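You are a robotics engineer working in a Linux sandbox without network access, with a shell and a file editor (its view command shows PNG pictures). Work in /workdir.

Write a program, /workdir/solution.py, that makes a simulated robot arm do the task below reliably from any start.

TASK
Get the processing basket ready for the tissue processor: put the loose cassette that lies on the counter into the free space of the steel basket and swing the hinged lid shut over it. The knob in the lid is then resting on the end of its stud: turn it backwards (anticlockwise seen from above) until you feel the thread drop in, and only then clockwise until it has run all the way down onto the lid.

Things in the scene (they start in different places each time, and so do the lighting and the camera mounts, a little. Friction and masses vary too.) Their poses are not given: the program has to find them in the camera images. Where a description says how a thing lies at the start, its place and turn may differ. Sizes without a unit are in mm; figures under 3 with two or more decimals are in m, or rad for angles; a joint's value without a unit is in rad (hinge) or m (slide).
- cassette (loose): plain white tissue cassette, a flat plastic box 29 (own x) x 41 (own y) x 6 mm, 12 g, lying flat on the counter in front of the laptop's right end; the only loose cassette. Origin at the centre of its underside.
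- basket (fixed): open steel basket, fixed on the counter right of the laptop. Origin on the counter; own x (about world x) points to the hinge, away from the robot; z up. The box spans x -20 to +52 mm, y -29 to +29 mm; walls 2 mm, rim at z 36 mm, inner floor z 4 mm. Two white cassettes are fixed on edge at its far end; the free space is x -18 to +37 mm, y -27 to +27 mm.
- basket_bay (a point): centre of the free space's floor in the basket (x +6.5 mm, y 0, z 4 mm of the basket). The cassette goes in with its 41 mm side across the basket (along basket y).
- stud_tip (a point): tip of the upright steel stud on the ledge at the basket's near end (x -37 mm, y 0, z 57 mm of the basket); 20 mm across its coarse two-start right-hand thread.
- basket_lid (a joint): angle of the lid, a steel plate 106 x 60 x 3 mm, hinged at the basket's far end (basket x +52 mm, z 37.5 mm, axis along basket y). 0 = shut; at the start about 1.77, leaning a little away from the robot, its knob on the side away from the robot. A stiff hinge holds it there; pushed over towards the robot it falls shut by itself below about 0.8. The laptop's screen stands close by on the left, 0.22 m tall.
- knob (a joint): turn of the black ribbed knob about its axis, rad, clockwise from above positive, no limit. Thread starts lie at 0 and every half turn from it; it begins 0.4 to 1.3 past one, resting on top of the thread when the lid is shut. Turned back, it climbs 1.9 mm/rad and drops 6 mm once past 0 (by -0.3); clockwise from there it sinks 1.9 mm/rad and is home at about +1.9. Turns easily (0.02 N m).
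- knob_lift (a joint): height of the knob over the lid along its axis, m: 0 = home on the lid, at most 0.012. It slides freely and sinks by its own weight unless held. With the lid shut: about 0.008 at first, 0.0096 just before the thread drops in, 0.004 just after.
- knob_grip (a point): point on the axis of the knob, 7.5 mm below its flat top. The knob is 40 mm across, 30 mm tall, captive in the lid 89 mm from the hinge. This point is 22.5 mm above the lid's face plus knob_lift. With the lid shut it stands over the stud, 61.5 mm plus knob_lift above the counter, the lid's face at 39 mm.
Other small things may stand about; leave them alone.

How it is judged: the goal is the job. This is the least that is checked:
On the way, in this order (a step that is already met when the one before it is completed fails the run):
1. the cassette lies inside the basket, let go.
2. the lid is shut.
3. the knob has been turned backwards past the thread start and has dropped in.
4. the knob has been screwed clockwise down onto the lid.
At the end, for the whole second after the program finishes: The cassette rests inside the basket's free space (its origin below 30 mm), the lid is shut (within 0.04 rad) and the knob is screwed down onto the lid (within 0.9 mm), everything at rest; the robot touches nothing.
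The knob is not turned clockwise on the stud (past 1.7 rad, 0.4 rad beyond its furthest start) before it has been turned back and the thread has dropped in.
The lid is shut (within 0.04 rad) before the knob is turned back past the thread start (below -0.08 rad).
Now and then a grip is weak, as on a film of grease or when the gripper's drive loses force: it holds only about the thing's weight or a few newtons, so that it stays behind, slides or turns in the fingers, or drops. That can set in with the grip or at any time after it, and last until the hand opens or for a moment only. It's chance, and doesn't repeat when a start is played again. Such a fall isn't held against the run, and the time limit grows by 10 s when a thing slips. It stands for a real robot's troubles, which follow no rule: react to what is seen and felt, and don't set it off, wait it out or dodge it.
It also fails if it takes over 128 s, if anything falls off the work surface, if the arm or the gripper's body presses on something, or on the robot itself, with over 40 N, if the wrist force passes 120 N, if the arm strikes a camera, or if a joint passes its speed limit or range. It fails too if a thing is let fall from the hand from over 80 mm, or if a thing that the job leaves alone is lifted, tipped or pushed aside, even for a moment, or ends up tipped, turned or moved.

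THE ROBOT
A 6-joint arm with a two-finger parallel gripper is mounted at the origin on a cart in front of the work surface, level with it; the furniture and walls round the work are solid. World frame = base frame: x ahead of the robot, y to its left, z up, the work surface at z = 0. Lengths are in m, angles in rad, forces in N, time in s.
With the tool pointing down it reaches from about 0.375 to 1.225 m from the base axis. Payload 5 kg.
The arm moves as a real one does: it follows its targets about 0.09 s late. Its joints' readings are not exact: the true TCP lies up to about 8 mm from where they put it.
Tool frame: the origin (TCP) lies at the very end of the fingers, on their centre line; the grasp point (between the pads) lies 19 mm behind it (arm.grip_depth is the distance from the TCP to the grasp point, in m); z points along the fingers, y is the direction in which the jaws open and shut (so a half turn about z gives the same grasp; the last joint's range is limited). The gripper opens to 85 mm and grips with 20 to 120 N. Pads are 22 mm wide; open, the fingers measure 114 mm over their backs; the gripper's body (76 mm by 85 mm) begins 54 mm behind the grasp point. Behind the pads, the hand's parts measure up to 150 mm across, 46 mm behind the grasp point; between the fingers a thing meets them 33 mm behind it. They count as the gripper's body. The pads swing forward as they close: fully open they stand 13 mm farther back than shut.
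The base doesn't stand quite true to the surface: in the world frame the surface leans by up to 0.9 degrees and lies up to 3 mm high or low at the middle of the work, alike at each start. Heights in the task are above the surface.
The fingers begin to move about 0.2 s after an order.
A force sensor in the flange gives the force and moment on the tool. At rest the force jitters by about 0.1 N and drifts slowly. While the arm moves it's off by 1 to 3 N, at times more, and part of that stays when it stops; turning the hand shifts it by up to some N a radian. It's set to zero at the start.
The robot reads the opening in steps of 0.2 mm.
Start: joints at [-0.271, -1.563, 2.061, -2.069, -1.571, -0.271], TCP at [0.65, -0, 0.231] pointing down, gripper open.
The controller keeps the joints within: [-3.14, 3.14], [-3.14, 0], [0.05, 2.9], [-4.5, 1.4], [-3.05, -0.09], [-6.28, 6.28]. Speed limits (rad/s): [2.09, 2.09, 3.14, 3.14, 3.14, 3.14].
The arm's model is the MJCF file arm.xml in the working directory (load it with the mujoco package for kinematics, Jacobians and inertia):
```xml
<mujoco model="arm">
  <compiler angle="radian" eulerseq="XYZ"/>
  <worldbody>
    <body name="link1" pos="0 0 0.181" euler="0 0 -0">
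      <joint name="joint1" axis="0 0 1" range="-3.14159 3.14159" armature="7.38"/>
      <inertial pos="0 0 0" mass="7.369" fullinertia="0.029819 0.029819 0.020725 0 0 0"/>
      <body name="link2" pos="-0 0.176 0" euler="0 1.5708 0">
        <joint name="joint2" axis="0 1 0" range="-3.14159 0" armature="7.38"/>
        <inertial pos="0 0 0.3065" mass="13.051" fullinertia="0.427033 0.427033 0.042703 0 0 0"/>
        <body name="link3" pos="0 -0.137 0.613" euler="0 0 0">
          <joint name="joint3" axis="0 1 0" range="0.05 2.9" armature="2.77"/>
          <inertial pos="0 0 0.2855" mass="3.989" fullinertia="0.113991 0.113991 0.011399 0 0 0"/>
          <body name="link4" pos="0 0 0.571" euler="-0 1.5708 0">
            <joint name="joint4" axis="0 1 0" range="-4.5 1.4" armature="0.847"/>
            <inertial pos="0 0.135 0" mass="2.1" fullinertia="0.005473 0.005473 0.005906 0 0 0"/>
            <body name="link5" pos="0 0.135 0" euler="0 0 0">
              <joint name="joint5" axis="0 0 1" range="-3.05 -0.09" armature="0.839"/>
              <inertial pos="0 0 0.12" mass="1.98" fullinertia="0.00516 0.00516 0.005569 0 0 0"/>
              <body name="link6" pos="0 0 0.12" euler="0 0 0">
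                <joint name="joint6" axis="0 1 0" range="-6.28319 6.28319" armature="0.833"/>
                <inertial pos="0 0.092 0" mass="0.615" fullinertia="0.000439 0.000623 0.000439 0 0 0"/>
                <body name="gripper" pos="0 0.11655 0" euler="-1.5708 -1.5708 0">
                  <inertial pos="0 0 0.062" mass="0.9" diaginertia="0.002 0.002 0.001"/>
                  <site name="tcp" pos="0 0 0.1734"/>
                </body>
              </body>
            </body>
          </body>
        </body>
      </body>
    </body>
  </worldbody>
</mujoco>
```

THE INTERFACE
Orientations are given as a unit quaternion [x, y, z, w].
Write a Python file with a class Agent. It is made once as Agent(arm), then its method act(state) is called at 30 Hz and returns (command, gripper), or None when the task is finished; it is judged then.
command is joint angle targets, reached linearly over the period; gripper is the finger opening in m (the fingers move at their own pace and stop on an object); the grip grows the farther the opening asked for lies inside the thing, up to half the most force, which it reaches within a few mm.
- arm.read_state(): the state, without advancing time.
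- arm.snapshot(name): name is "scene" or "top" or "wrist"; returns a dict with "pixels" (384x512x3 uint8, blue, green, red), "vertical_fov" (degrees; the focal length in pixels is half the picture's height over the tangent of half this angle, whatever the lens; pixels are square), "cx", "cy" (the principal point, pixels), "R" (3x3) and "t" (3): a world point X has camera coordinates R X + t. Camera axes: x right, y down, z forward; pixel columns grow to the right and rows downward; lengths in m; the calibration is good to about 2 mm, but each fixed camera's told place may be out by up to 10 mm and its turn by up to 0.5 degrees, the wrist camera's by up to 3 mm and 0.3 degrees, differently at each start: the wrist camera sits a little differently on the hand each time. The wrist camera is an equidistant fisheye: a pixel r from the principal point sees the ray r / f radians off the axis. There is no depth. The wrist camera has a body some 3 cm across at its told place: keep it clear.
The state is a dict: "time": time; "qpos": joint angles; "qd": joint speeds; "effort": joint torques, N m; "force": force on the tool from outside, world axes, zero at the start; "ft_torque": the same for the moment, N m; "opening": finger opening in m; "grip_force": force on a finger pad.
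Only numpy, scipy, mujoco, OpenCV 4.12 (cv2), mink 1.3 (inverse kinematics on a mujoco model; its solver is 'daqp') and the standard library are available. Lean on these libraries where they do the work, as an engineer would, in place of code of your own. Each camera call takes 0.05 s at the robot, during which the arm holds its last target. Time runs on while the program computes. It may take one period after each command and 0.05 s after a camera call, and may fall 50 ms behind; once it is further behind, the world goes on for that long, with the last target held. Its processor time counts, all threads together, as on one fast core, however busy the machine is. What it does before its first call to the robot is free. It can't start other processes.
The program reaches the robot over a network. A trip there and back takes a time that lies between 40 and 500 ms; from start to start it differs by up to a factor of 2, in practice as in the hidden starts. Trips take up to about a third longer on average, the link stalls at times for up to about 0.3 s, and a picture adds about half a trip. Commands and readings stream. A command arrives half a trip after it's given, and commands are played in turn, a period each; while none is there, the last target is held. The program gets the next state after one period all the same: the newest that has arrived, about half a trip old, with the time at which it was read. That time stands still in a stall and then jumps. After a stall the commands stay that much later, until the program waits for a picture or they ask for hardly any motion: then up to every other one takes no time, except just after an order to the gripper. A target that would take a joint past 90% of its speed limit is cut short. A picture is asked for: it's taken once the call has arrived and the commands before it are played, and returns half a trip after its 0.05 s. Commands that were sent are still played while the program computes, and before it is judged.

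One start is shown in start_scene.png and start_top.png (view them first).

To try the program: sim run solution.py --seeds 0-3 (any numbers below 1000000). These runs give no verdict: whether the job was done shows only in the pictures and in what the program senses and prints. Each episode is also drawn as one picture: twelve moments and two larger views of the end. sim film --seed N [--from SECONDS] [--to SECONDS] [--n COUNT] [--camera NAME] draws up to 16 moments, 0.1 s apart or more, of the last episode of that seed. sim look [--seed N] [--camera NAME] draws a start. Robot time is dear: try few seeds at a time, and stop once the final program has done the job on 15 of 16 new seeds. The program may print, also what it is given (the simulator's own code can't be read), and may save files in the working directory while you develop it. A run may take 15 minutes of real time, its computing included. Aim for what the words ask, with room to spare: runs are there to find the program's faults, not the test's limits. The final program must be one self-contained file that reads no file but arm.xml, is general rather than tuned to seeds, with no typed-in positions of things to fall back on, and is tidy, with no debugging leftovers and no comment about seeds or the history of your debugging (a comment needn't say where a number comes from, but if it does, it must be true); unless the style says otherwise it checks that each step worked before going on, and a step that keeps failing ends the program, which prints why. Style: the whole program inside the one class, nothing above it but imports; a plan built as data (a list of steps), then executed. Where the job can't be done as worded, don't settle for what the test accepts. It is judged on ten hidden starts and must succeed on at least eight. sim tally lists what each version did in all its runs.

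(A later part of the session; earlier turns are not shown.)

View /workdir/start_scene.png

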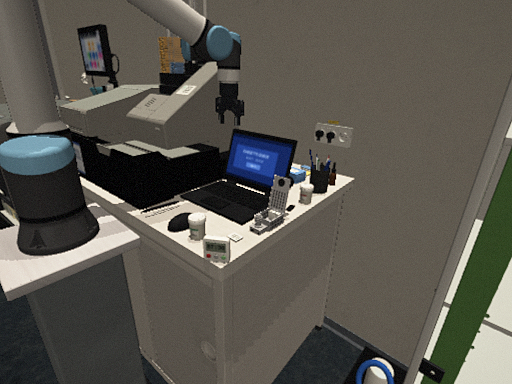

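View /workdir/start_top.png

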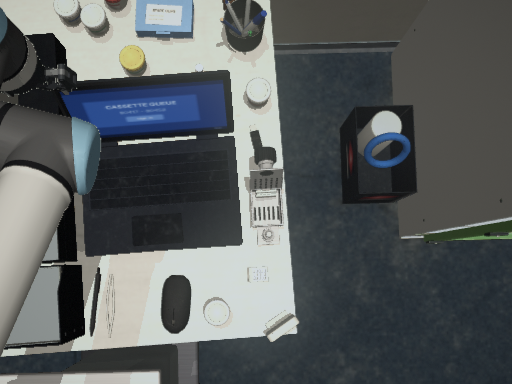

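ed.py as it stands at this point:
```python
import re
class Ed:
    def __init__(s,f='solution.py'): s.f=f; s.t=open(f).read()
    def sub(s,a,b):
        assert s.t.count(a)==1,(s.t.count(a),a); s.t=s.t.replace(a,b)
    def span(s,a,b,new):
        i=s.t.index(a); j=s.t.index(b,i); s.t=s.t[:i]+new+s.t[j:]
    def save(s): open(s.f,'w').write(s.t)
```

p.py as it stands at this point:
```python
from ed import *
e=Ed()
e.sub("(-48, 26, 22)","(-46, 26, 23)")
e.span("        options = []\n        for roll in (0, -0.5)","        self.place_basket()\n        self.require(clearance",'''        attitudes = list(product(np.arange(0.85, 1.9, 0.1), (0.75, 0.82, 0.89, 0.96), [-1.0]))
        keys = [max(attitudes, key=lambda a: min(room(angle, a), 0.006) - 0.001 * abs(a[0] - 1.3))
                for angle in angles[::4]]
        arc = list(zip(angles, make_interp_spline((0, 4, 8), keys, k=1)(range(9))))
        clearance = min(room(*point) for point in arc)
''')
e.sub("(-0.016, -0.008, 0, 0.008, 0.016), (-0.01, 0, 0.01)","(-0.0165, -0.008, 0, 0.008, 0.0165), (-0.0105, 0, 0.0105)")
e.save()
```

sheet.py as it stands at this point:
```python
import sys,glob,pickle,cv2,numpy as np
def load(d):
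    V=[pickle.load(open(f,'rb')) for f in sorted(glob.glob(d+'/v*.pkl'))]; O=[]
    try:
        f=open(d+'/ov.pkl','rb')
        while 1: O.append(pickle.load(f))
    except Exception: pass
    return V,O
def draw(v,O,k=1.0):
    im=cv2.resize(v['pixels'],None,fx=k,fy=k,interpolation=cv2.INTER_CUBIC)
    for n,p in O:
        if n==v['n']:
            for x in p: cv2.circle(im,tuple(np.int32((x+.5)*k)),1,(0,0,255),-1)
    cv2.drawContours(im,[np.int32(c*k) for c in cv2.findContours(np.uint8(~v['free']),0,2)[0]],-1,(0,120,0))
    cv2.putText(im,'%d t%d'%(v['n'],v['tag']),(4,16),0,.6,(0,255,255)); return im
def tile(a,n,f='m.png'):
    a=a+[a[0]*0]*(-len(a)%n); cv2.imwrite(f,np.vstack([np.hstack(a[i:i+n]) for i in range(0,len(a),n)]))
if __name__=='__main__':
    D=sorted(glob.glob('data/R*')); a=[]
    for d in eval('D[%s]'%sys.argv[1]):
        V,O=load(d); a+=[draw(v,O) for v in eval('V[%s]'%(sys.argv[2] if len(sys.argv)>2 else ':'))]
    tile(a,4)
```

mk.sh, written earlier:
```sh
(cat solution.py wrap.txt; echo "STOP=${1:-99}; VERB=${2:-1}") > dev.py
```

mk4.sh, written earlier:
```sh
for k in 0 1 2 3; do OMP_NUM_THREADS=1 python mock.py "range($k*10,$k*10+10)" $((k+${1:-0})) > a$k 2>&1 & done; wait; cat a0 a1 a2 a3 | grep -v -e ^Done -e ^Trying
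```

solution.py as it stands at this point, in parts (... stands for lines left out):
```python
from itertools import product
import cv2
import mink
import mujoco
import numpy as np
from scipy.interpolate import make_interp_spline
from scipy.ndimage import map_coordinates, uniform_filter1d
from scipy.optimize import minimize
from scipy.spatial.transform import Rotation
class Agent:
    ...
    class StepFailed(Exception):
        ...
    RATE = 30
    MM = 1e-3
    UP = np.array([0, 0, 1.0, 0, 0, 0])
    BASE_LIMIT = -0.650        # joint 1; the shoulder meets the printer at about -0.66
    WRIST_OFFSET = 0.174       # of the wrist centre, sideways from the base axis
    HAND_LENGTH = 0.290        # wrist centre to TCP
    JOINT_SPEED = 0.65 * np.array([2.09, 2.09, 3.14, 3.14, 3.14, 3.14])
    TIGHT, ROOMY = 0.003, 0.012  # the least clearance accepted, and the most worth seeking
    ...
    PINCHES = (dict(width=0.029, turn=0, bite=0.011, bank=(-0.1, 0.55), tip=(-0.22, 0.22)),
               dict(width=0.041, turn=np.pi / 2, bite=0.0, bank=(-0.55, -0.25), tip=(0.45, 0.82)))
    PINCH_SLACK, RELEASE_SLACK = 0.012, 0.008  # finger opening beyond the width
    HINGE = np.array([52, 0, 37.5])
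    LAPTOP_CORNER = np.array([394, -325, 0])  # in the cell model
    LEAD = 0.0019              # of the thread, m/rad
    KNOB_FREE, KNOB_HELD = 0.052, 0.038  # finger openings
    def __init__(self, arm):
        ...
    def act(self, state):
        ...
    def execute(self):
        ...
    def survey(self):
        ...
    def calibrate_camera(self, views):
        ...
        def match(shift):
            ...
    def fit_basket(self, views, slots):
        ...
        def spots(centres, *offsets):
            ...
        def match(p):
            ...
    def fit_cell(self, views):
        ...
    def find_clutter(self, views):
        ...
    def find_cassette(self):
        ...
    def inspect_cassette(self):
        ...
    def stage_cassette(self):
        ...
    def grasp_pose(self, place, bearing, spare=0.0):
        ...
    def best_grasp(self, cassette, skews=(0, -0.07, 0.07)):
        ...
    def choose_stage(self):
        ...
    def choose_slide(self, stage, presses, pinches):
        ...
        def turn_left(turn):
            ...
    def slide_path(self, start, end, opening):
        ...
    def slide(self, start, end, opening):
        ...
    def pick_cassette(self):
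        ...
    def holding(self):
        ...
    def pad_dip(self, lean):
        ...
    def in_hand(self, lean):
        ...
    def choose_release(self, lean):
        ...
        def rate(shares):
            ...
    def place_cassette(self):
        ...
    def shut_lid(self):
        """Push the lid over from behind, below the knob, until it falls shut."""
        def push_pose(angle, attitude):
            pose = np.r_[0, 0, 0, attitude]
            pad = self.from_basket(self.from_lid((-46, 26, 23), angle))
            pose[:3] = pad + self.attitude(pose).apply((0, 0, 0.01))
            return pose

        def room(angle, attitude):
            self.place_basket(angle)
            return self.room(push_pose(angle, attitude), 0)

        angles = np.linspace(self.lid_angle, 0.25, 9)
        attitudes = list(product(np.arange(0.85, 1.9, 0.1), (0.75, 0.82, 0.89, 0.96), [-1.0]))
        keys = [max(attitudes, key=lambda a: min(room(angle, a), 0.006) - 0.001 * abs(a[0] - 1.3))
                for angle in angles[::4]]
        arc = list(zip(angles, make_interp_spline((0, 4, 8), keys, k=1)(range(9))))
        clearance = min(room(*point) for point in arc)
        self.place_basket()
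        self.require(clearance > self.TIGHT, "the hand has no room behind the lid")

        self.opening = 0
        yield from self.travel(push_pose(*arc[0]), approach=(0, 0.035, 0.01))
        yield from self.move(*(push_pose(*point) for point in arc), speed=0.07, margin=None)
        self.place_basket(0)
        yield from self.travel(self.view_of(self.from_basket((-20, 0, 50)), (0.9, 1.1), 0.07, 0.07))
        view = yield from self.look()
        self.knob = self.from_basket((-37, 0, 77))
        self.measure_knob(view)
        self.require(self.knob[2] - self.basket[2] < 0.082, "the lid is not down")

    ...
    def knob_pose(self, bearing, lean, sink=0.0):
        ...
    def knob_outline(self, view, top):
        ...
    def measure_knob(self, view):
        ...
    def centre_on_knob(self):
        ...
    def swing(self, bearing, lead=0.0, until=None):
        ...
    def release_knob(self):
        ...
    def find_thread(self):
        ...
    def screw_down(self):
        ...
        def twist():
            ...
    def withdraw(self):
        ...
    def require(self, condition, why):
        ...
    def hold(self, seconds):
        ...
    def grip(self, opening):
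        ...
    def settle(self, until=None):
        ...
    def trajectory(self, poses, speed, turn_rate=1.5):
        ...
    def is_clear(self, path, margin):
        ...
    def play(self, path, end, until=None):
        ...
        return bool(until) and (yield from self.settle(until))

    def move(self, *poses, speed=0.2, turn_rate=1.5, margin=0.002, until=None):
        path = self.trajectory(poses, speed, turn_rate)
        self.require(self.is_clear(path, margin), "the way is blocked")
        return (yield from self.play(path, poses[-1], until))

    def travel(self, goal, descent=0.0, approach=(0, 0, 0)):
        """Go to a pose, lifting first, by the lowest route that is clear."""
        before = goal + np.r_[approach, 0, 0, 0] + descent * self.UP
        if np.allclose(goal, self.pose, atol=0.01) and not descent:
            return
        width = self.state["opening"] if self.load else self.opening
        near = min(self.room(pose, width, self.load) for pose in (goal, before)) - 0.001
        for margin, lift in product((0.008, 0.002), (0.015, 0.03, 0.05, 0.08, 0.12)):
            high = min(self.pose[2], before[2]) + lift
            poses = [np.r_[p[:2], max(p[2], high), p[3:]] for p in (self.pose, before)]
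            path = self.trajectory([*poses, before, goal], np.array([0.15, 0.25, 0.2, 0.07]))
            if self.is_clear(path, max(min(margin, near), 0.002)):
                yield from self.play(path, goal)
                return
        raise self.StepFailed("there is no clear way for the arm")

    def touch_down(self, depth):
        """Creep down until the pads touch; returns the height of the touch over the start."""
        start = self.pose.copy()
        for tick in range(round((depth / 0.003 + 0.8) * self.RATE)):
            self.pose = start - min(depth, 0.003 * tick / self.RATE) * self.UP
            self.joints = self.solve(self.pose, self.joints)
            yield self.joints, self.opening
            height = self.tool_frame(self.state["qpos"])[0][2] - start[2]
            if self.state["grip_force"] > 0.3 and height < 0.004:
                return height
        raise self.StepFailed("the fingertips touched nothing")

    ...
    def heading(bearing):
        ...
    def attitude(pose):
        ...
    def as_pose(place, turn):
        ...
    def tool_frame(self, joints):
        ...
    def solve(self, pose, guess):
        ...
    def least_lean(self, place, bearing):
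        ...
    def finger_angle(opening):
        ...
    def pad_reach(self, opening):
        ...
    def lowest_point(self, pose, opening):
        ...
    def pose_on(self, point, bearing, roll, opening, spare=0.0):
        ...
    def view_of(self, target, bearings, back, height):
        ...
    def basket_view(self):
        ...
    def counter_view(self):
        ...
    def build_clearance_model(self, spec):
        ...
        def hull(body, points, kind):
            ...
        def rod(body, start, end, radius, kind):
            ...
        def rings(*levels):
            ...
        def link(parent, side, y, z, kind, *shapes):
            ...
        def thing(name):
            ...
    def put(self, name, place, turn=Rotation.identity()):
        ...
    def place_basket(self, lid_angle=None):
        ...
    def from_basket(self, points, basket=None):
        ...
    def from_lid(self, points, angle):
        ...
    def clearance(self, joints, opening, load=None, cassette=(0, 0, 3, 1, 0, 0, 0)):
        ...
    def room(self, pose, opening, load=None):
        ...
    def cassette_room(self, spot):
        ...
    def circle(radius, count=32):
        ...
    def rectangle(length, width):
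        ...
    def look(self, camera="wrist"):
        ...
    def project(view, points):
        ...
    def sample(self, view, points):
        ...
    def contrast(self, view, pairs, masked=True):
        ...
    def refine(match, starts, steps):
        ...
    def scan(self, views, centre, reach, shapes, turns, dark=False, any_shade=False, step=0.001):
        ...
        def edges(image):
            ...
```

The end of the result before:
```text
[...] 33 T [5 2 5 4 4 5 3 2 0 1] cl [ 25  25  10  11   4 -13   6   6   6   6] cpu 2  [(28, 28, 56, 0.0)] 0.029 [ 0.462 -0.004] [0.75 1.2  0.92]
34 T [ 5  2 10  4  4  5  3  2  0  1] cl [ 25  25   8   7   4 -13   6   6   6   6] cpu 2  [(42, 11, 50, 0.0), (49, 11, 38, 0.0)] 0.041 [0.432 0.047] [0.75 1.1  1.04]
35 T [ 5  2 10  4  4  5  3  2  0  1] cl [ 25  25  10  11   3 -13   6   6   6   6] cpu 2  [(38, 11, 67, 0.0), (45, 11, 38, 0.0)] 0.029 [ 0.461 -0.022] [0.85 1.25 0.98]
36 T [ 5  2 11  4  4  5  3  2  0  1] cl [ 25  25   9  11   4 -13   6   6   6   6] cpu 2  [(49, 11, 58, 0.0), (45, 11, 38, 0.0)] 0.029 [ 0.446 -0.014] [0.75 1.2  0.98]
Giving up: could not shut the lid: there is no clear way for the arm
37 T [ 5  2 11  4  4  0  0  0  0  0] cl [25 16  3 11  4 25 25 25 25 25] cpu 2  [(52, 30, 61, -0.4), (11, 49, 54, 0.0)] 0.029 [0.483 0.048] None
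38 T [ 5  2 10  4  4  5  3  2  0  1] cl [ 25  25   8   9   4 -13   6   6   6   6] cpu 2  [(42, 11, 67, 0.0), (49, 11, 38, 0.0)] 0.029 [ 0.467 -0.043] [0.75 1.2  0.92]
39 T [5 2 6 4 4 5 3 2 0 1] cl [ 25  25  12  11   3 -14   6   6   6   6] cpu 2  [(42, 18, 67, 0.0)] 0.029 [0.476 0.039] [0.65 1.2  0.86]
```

```bash
cd /workdir; cat > p.py <<'E'
from ed import *
e=Ed()
e.sub("approach=(0, 0.035, 0.01))","(0, 0.016, 0.075), (0, 0.012, 0.01))")
e.span("    def travel(self","    def touch_down",'''    def travel(self, goal, *approach):
        """Go to a pose by the lowest clear route, arriving by way of the offsets in approach."""
        if np.allclose(goal, self.pose, atol=0.02) and not approach:
            return
        finish = [goal + np.r_[offset, 0, 0, 0] for offset in approach] + [goal]
        speeds = np.r_[0.15, 0.25, [0.15] * len(finish)]
        speeds[-1] /= 2 if approach else 1
        width = self.state["opening"] if self.load else self.opening
        near = min(self.room(pose, width, self.load) for pose in finish) - 0.001
        for margin, lift in product((np.clip(near, 0.002, 0.008), 0.002), (0.015, 0.035, 0.06, 0.1)):
            high = min(self.pose[2], finish[0][2]) + lift
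            raised = [np.r_[p[:2], max(p[2], high), p[3:]] for p in (self.pose, finish[0])]
            path = self.trajectory(raised + finish, speeds)
            if self.is_clear(path, margin):
                yield from self.play(path, goal)
                return
        raise self.StepFailed("there is no clear way for the arm")

''')
e.t=re.sub(r"descent=([\d.]+)\)",r"(0, 0, \1))",e.t)
e.save()
E
python p.py; bash mk4.sh | grep -A1 Giving | cut -c1-190; bash mk.sh 2; sim run dev.py --seeds 2-4; python sheet.py -3:
```

View /workdir/m.png

```text
Giving up: could not shut the lid: there is no clear way for the arm
0 T [5 2 5 4 4 0 0 0 0 0] cl [25 25 16 11  4 25 25 25 25 25] cpu 2  [(32, 11, 55, 0.0)] 0.029 [0.48  0.027] None
Giving up: could not slide the cassette within reach: no fingertip reaches the cassette past the printer and the basket
1 T [5 7 0 0 0 0 0 0 0 0] cl [25 19 25 25 25 25 25 25 25 25] cpu 2  [] 0.029 [ 0.467 -0.092] None
Giving up: could not shut the lid: there is no clear way for the arm
2 T [5 2 5 4 4 0 0 0 0 0] cl [25 25 12  7  4 25 25 25 25 25] cpu 2  [(42, 11, 57, 0.0)] 0.041 [0.455 0.063] None
Giving up: could not shut the lid: there is no clear way for the arm
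3 T [5 2 0 4 5 0 0 0 0 0] cl [25 25 25  9  4 25 25 25 25 25] cpu 2  [] 0.041 [0.441 0.021] None
Giving up: could not shut the lid: there is no clear way for the arm
4 T [5 2 6 4 5 0 0 0 0 0] cl [25 25  8  8  4 25 25 25 25 25] cpu 2  [(35, 56, 67, 0.0)] 0.029 [0.501 0.009] None
Giving up: could not shut the lid: there is no clear way for the arm
5 T [5 2 5 4 5 0 0 0 0 0] cl [25 25  7 10  4 25 25 25 25 25] cpu 2  [(32, 49, 65, 0.0)] 0.029 [0.495 0.063] None
Giving up: could not shut the lid: there is no clear way for the arm
6 T [5 2 6 4 5 0 0 0 0 0] cl [25 25  7 11  4 25 25 25 25 25] cpu 2  [(28, 49, 67, 0.0)] 0.029 [0.476 0.071] None
Giving up: could not shut the lid: there is no clear way for the arm
7 T [5 2 6 4 5 0 0 0 0 0] cl [25 25  3 11  3 25 25 25 25 25] cpu 2  [(45, 42, 66, 0.0)] 0.029 [0.473 0.046] None
Giving up: could not shut the lid: there is no clear way for the arm
8 T [5 2 6 4 4 0 0 0 0 0] cl [25 25  7 12  4 25 25 25 25 25] cpu 2  [(38, 49, 67, 0.0)] 0.041 [0.419 0.073] None
Giving up: could not shut the lid: there is no clear way for the arm
9 T [5 2 7 4 4 0 0 0 0 0] cl [25 13  4 11  4 25 25 25 25 25] cpu 2  [(56, 11, 65, 0.0)] 0.029 [ 0.492 -0.04 ] None
Giving up: could not shut the lid: there is no clear way for the arm
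10 T [5 2 6 4 5 0 0 0 0 0] cl [25 25  7 10  4 25 25 25 25 25] cpu 2  [(28, 49, 62, 0.0)] 0.029 [0.504 0.002] None
Giving up: could not shut the lid: there is no clear way for the arm
11 T [ 5  2 10  4  4  0  0  0  0  0] cl [25 25 12 11  4 25 25 25 25 25] cpu 2  [(35, 49, 66, 0.0), (11, 35, 54, 0.0)] 0.029 [ 0.443 -0.071] None
Giving up: could not shut the lid: there is no clear way for the arm
12 T [5 2 6 4 4 0 0 0 0 0] cl [25 25  7  8  4 25 25 25 25 25] cpu 2  [(28, 49, 64, 0.0)] 0.041 [ 0.422 -0.038] None
Giving up: could not shut the lid: there is no clear way for the arm
13 T [ 5  2 10  4  4  0  0  0  0  0] cl [25 17  9  8  4 25 25 25 25 25] cpu 2  [(49, 28, 67, 0.0), (38, 28, 55, 0.0)] 0.029 [0.495 0.066] None
Giving up: could not shut the lid: there is no clear way for the arm
14 T [5 2 5 4 4 0 0 0 0 0] cl [25 25  7 11  4 25 25 25 25 25] cpu 2  [(28, 49, 66, 0.0)] 0.029 [0.494 0.01 ] None
Giving up: could not shut the lid: there is no clear way for the arm
15 T [ 5  2 10  4  4  0  0  0  0  0] cl [25 25 16 10  4 25 25 25 25 25] cpu 2  [(38, 11, 52, 0.0), (45, 11, 38, 0.0)] 0.029 [0.495 0.051] None
Giving up: could not shut the lid: there is no clear way for the arm
16 T [ 5  2 11  4  6  0  0  0  0  0] cl [25 25  7  7  4 25 25 25 25 25] cpu 2  [(42, 49, 63, 0.0), (11, 49, 54, 0.0)] 0.029 [ 0.476 -0.034] None
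Giving up: could not shut the lid: there is no clear way for the arm
17 T [5 2 6 4 4 0 0 0 0 0] cl [25 25  9  9  4 25 25 25 25 25] cpu 2  [(49, 11, 66, 0.0)] 0.029 [ 0.492 -0.039] None
Giving up: could not shut the lid: there is no clear way for the arm
18 T [5 2 6 4 4 0 0 0 0 0] cl [25 25  8 10  4 25 25 25 25 25] cpu 2  [(45, 11, 68, 0.0)] 0.029 [ 0.464 -0.073] None
Giving up: could not shut the lid: there is no clear way for the arm
19 T [5 2 6 4 4 0 0 0 0 0] cl [25 22  9  7  4 25 25 25 25 25] cpu 2  [(35, 4, 64, 0.0)] 0.029 [ 0.471 -0.059] None
Giving up: could not shut the lid: there is no clear way for the arm
20 T [5 2 6 4 5 0 0 0 0 0] cl [25 25  9 11  4 25 25 25 25 25] cpu 2  [(45, 21, 64, 0.0)] 0.029 [ 0.452 -0.048] None
Giving up: could not shut the lid: there is no clear way for the arm
21 T [5 2 5 4 4 0 0 0 0 0] cl [25 25 13 11  3 25 25 25 25 25] cpu 2  [(25, 38, 54, 0.0)] 0.029 [0.488 0.063] None
Giving up: could not shut the lid: there is no clear way for the arm
22 T [ 5  2 10  4  5  0  0  0  0  0] cl [25 25  7  9  3 25 25 25 25 25] cpu 2  [(25, 49, 59, 0.0), (11, 49, 54, 0.0)] 0.029 [0.458 0.02 ] None
Giving up: could not shut the lid: there is no clear way for the arm
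23 T [5 2 7 4 4 0 0 0 0 0] cl [25 20  6  9  4 25 25 25 25 25] cpu 2  [(42, 45, 65, 0.0)] 0.029 [ 0.485 -0.062] None
Giving up: could not shut the lid: there is no clear way for the arm
24 T [ 5  2 10  4  4  0  0  0  0  0] cl [25 25  8  9  4 25 25 25 25 25] cpu 2  [(42, 11, 66, 0.0), (49, 11, 38, 0.0)] 0.029 [ 0.458 -0.045] None
Giving up: could not shut the lid: there is no clear way for the arm
25 T [5 2 7 4 5 0 0 0 0 0] cl [25 25 10  8  3 25 25 25 25 25] cpu 2  [(45, 30, 64, -0.4)] 0.029 [0.446 0.012] None
Giving up: could not slide the cassette within reach: no fingertip reaches the cassette past the printer and the basket
26 T [5 7 0 0 0 0 0 0 0 0] cl [25 25 25 25 25 25 25 25 25 25] cpu 2  [] 0.041 [ 0.404 -0.013] None
Giving up: could not shut the lid: there is no clear way for the arm
27 T [ 5  2 11  4  4  0  0  0  0  0] cl [25 19  8 10  4 25 25 25 25 25] cpu 2  [(49, 11, 68, 0.0), (45, 11, 38, 0.0)] 0.029 [ 0.488 -0.015] None
Giving up: could not shut the lid: there is no clear way for the arm
28 T [ 5  2 14  4  5  0  0  0  0  0] cl [25 25  7 11  4 25 25 25 25 25] cpu 2  [(28, 49, 63, 0.0), (11, 49, 54, 0.0), (11, 38, 54, 0.0)] 0.029 [0.494 0.093] None
Giving up: could not shut the lid: there is no clear way for the arm
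29 T [5 2 6 4 4 0 0 0 0 0] cl [25 25  3 11  4 25 25 25 25 25] cpu 2  [(42, 35, 67, 0.0)] 0.029 [ 0.44  -0.022] None
Giving up: could not shut the lid: there is no clear way for the arm
30 T [5 2 7 4 4 0 0 0 0 0] cl [25 25  8 11  4 25 25 25 25 25] cpu 2  [(45, 32, 68, 0.0)] 0.029 [ 0.483 -0.083] None
Giving up: could not slide the cassette within reach: no fingertip reaches the cassette past the printer and the basket
31 T [5 7 0 0 0 0 0 0 0 0] cl [25 15 25 25 25 25 25 25 25 25] cpu 1  [] 0.029 [0.497 0.06 ] None
Giving up: could not shut the lid: there is no clear way for the arm
32 T [5 2 6 4 4 0 0 0 0 0] cl [25 25  9  9  4 25 25 25 25 25] cpu 2  [(45, 11, 60, 0.0)] 0.029 [ 0.446 -0.081] None
Giving up: could not shut the lid: there is no clear way for the arm
33 T [5 2 5 4 4 0 0 0 0 0] cl [25 25 10 11  3 25 25 25 25 25] cpu 2  [(28, 28, 56, 0.0)] 0.029 [ 0.462 -0.004] None
Giving up: could not shut the lid: there is no clear way for the arm
34 T [ 5  2 10  4  4  0  0  0  0  0] cl [25 25  8  7  4 25 25 25 25 25] cpu 2  [(42, 11, 50, 0.0), (49, 11, 38, 0.0)] 0.041 [0.432 0.047] None
Giving up: could not shut the lid: there is no clear way for the arm
35 T [ 5  2 10  4  4  0  0  0  0  0] cl [25 25 10 11  4 25 25 25 25 25] cpu 2  [(38, 11, 67, 0.0), (45, 11, 38, 0.0)] 0.029 [ 0.461 -0.022] None
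Giving up: could not shut the lid: there is no clear way for the arm
36 T [ 5  2 11  4  4  0  0  0  0  0] cl [25 25  9 11  4 25 25 25 25 25] cpu 2  [(49, 11, 58, 0.0), (45, 11, 38, 0.0)] 0.029 [ 0.446 -0.014] None
Giving up: could not shut the lid: there is no clear way for the arm
37 T [ 5  2 11  4  4  0  0  0  0  0] cl [25 16  3 11  4 25 25 25 25 25] cpu 2  [(52, 30, 61, -0.4), (11, 49, 54, 0.0)] 0.029 [0.483 0.048] None
Giving up: could not shut the lid: there is no clear way for the arm
38 T [ 5  2 11  4  4  0  0  0  0  0] cl [25 25  8  9  4 25 25 25 25 25] cpu 2  [(42, 11, 67, 0.0), (49, 11, 38, 0.0)] 0.029 [ 0.467 -0.043] None
Giving up: could not shut the lid: there is no clear way for the arm
39 T [5 2 6 4 4 0 0 0 0 0] cl [25 25 12 11  3 25 25 25 25 25] cpu 2  [(42, 18, 67, 0.0)] 0.029 [0.476 0.039] None
seed 2: ran (9.32 s, 0.55 s of it while the program computed)
  peaks (forces smoothed over 0.04 s; joint_speed as a share of its limit): {'wrist_N': 1.82, 'joint_speed': 0.49}
  printed:
    data/R9219095495
    0.0 == survey the counter cpu 0.4
    0.6 scan [0] [ 0.4572 -0.3744  0.004  -0.1   ] 0.97
    5.3 refine [1, 2] [ 0.0024 -0.0013  0.0017] 0.31
    5.3 scan [1] [ 0.4512 -0.3734  0.004  -0.08  ] 0.96
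    5.3 refine [1] [ 0.451  -0.3811  0.003  -0.0879  1.7769] 0.52
    5.3 refine [1, 2] [ 0.3916 -0.3287] 0.39
    5.3 scan [0, 2] [ 0.2276 -0.2567  0.06    0.    ] 0.80
    5.3 scan [0] [ 0.2856 -0.1927  0.018   0.    ] 0.97
    5.3 == find the cassette cpu 0.8
    6.2 scan [3] [ 0.3886 -0.3817  0.008   0.8   ] 0.59
    7.8 scan [4] [ 0.4016 -0.4007  0.008   1.7   ] 0.45
    Done: cassette in the basket, lid shut, knob screwed down
seed 3: ran (9.11 s, 0.78 s of it while the program computed)
  peaks (forces smoothed over 0.04 s; joint_speed as a share of its limit): {'wrist_N': 1.75, 'joint_speed': 0.53}
  printed:
    data/R9219095492
    0.0 == survey the counter cpu 0.4
    0.5 scan [0] [ 0.4368 -0.3867  0.004   0.    ] 0.91
    5.5 refine [1, 2] [-0.0001 -0.0011  0.0036] 0.51
    5.5 scan [1] [ 0.4398 -0.3737  0.004  -0.02  ] 0.96
    5.5 refine [1] [ 0.4389 -0.3817  0.0031  0.006   1.723 ] 0.50
    5.5 refine [1, 2] [ 0.3925 -0.3287] 0.66
    5.5 scan [0, 2] [ 0.2305 -0.2687  0.0601  0.    ] 0.79
    5.5 scan [0] [ 0.2775 -0.1687  0.0181  0.    ] 0.98
    5.5 == find the cassette cpu 0.8
    6.5 scan [3] [ 0.3985 -0.4047  0.0081  0.    ] 0.62
    Trying again to find the cassette: there is no clear way for the arm
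    6.5 == find the cassette cpu 1.0
    7.4 scan [4] [ 0.3985 -0.4057  0.0081  0.    ] 0.62
    Giving up: could not find the cassette: there is no clear way for the arm
seed 4: ran (8.57 s, 0.57 s of it while the program computed)
  peaks (forces smoothed over 0.04 s; joint_speed as a share of its limit): {'wrist_N': 1.84, 'joint_speed': 0.45}
  printed:
    data/R9219095542
    0.0 == survey the counter cpu 0.4
    0.4 scan [0] [ 0.4886 -0.3713  0.004  -0.1   ] 0.96
    4.9 refine [1, 2] [-0.0012 -0.0009  0.0004] 0.37
    4.9 scan [1] [ 0.5016 -0.3703  0.004  -0.1   ] 0.98
    4.9 refine [1] [ 0.5008 -0.3778  0.0032 -0.0823  1.7732] 0.47
    4.9 refine [1, 2] [ 0.3929 -0.3275] 0.56
    4.9 scan [0, 2] [ 0.2699 -0.2455  0.0602  0.    ] 0.59
    4.9 scan [0] [ 0.2809 -0.1495  0.0182  0.2   ] 0.93
    4.9 == find the cassette cpu 0.8
    5.7 scan [3] [ 0.3669 -0.2555  0.0082  2.5   ] 0.49
    7.1 scan [4] [ 0.3729 -0.2645  0.0082  1.7   ] 0.44
    Done: cassette in the basket, lid shut, knob screwed down
seed 2 drawn, picture: /workdir/pics/film_12_2.png
seed 3 drawn, picture: /workdir/pics/film_12_3.png
seed 4 drawn, picture: /workdir/pics/film_12_4.png
3 run
```

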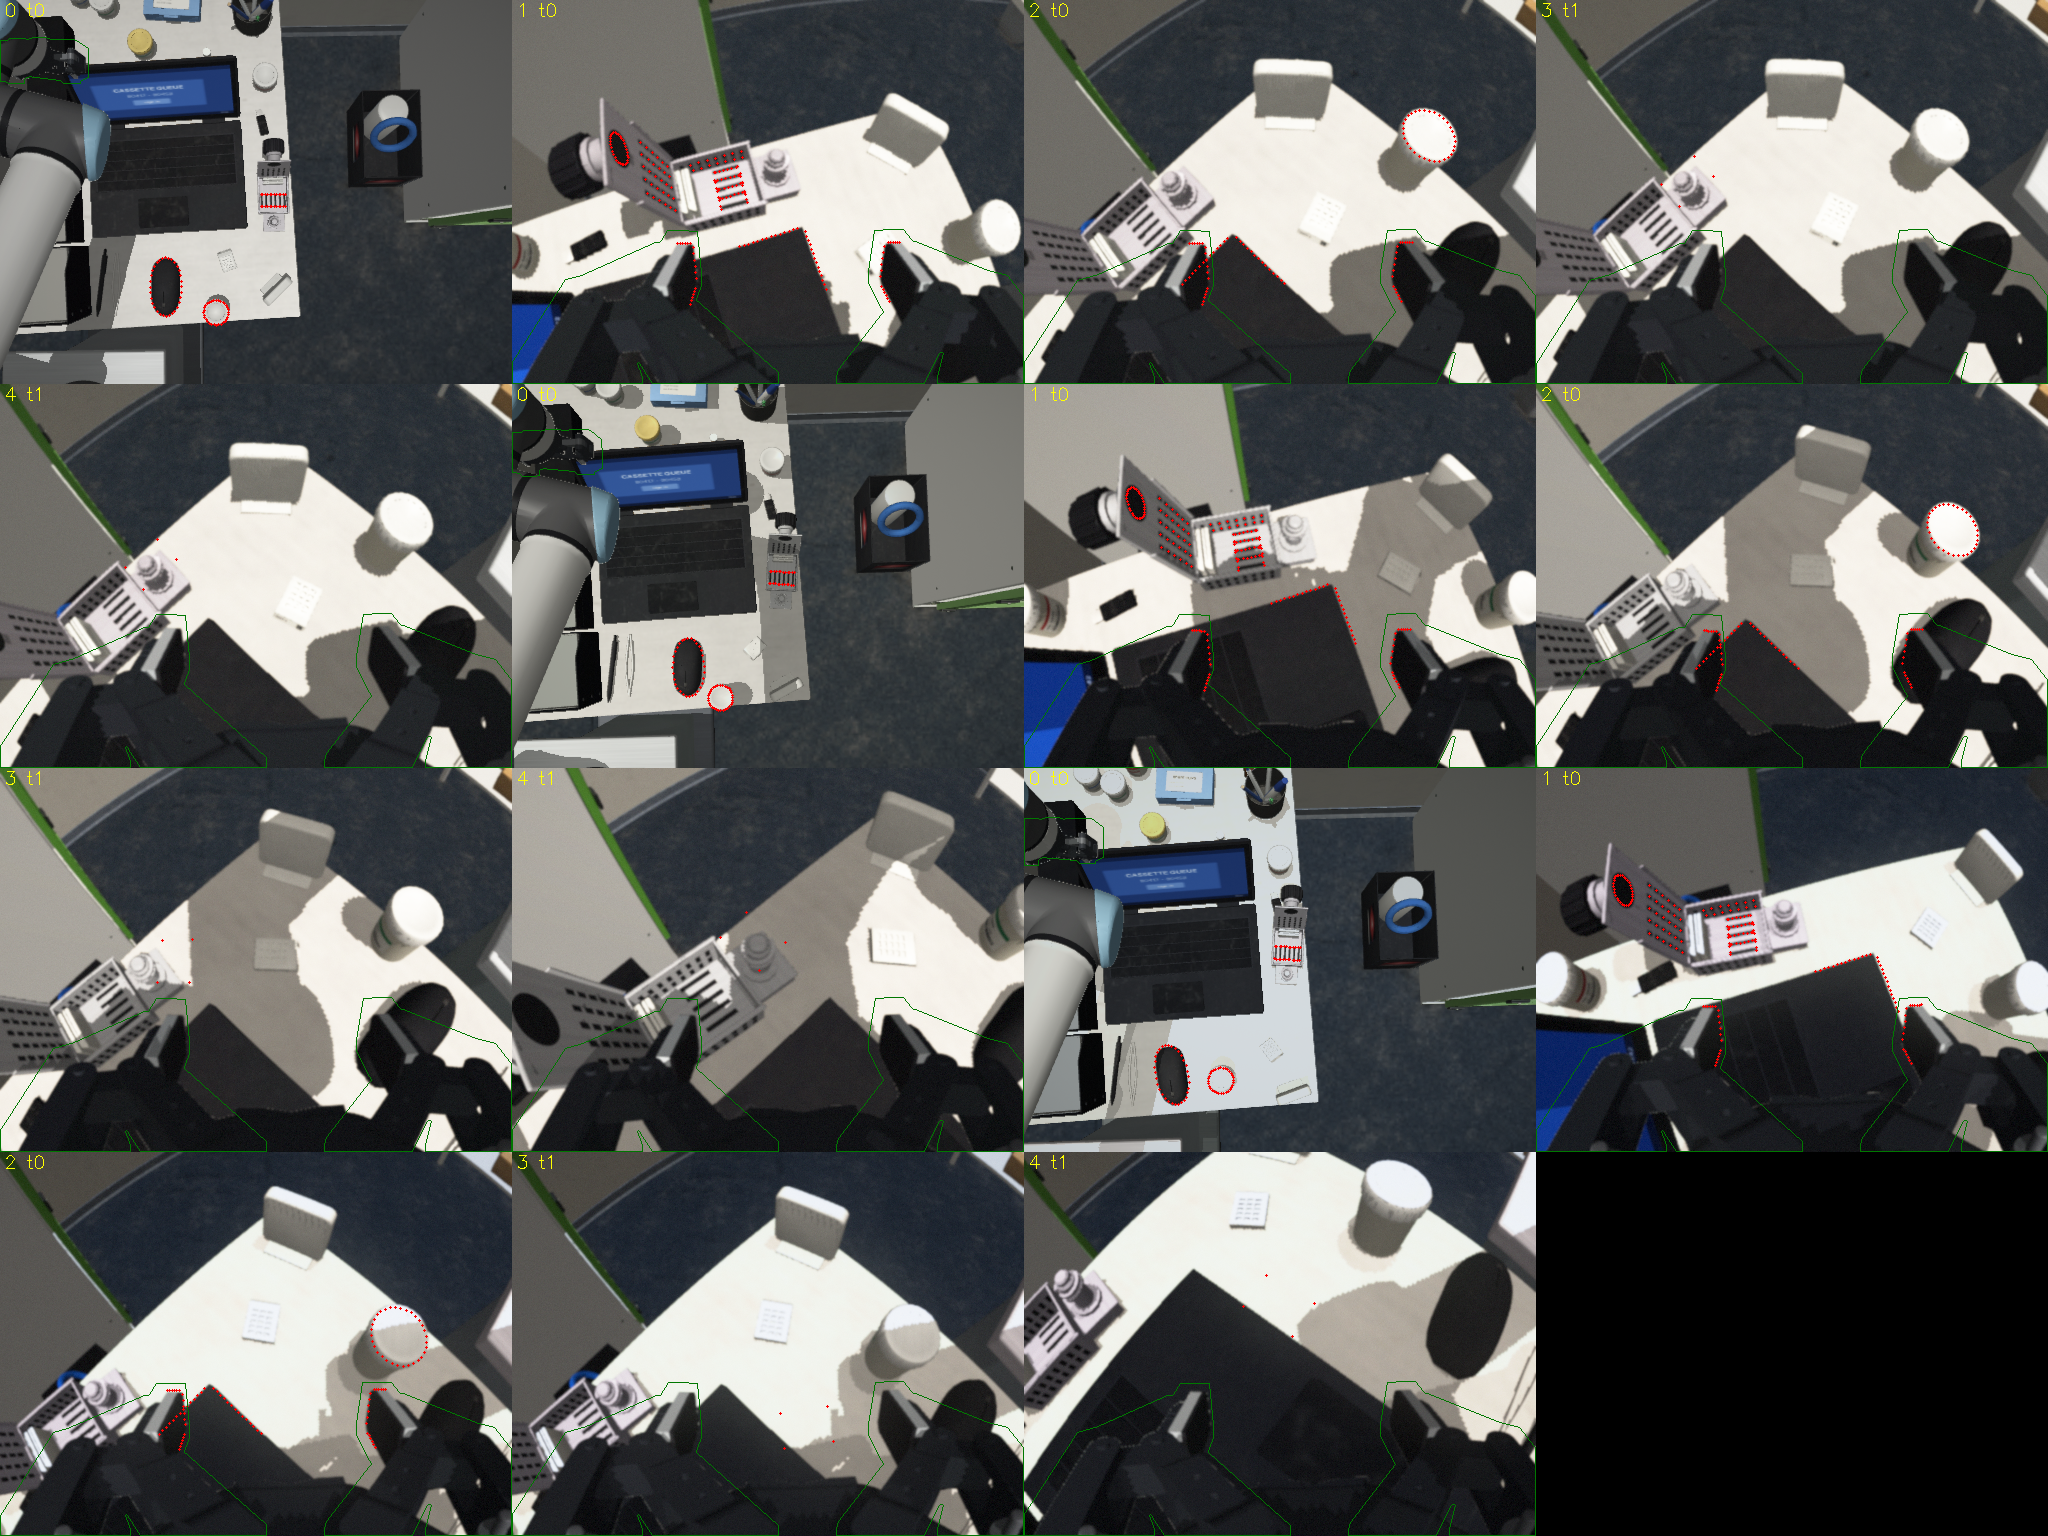

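```bash
cd /workdir; cat > c1.py <<'E'
from sheet import *
ims=[load(d)[0][2]['pixels'] for d in sorted(glob.glob('data/R*'))]+[pickle.load(open(f,'rb'))['w'][6]['pixels'] for f in sorted(glob.glob('data/p2*'))]
a=[]
for im in ims:
    im=im[110:310,140:400]; f=np.log(cv2.GaussianBlur(im.astype(np.float32),(0,0),1.2)+10); c=f[...,0]-f[...,1:].mean(2)
    g=np.log(cv2.GaussianBlur(im.mean(2),(0,0),.8)+10); e=np.hypot(cv2.Scharr(g,-1,1,0),cv2.Scharr(g,-1,0,1))/32
    for x in (im,np.uint8(np.clip((c-np.median(c))*2000+128,0,255)),np.uint8(np.clip(e*12000,0,255))):
        a.append(cv2.resize(x if x.ndim==3 else cv2.cvtColor(x,8),None,fx=1.5,fy=1.5))
tile(a[0::3]+a[1::3]+a[2::3],5)
E
python c1.py
```

View /workdir/m.png

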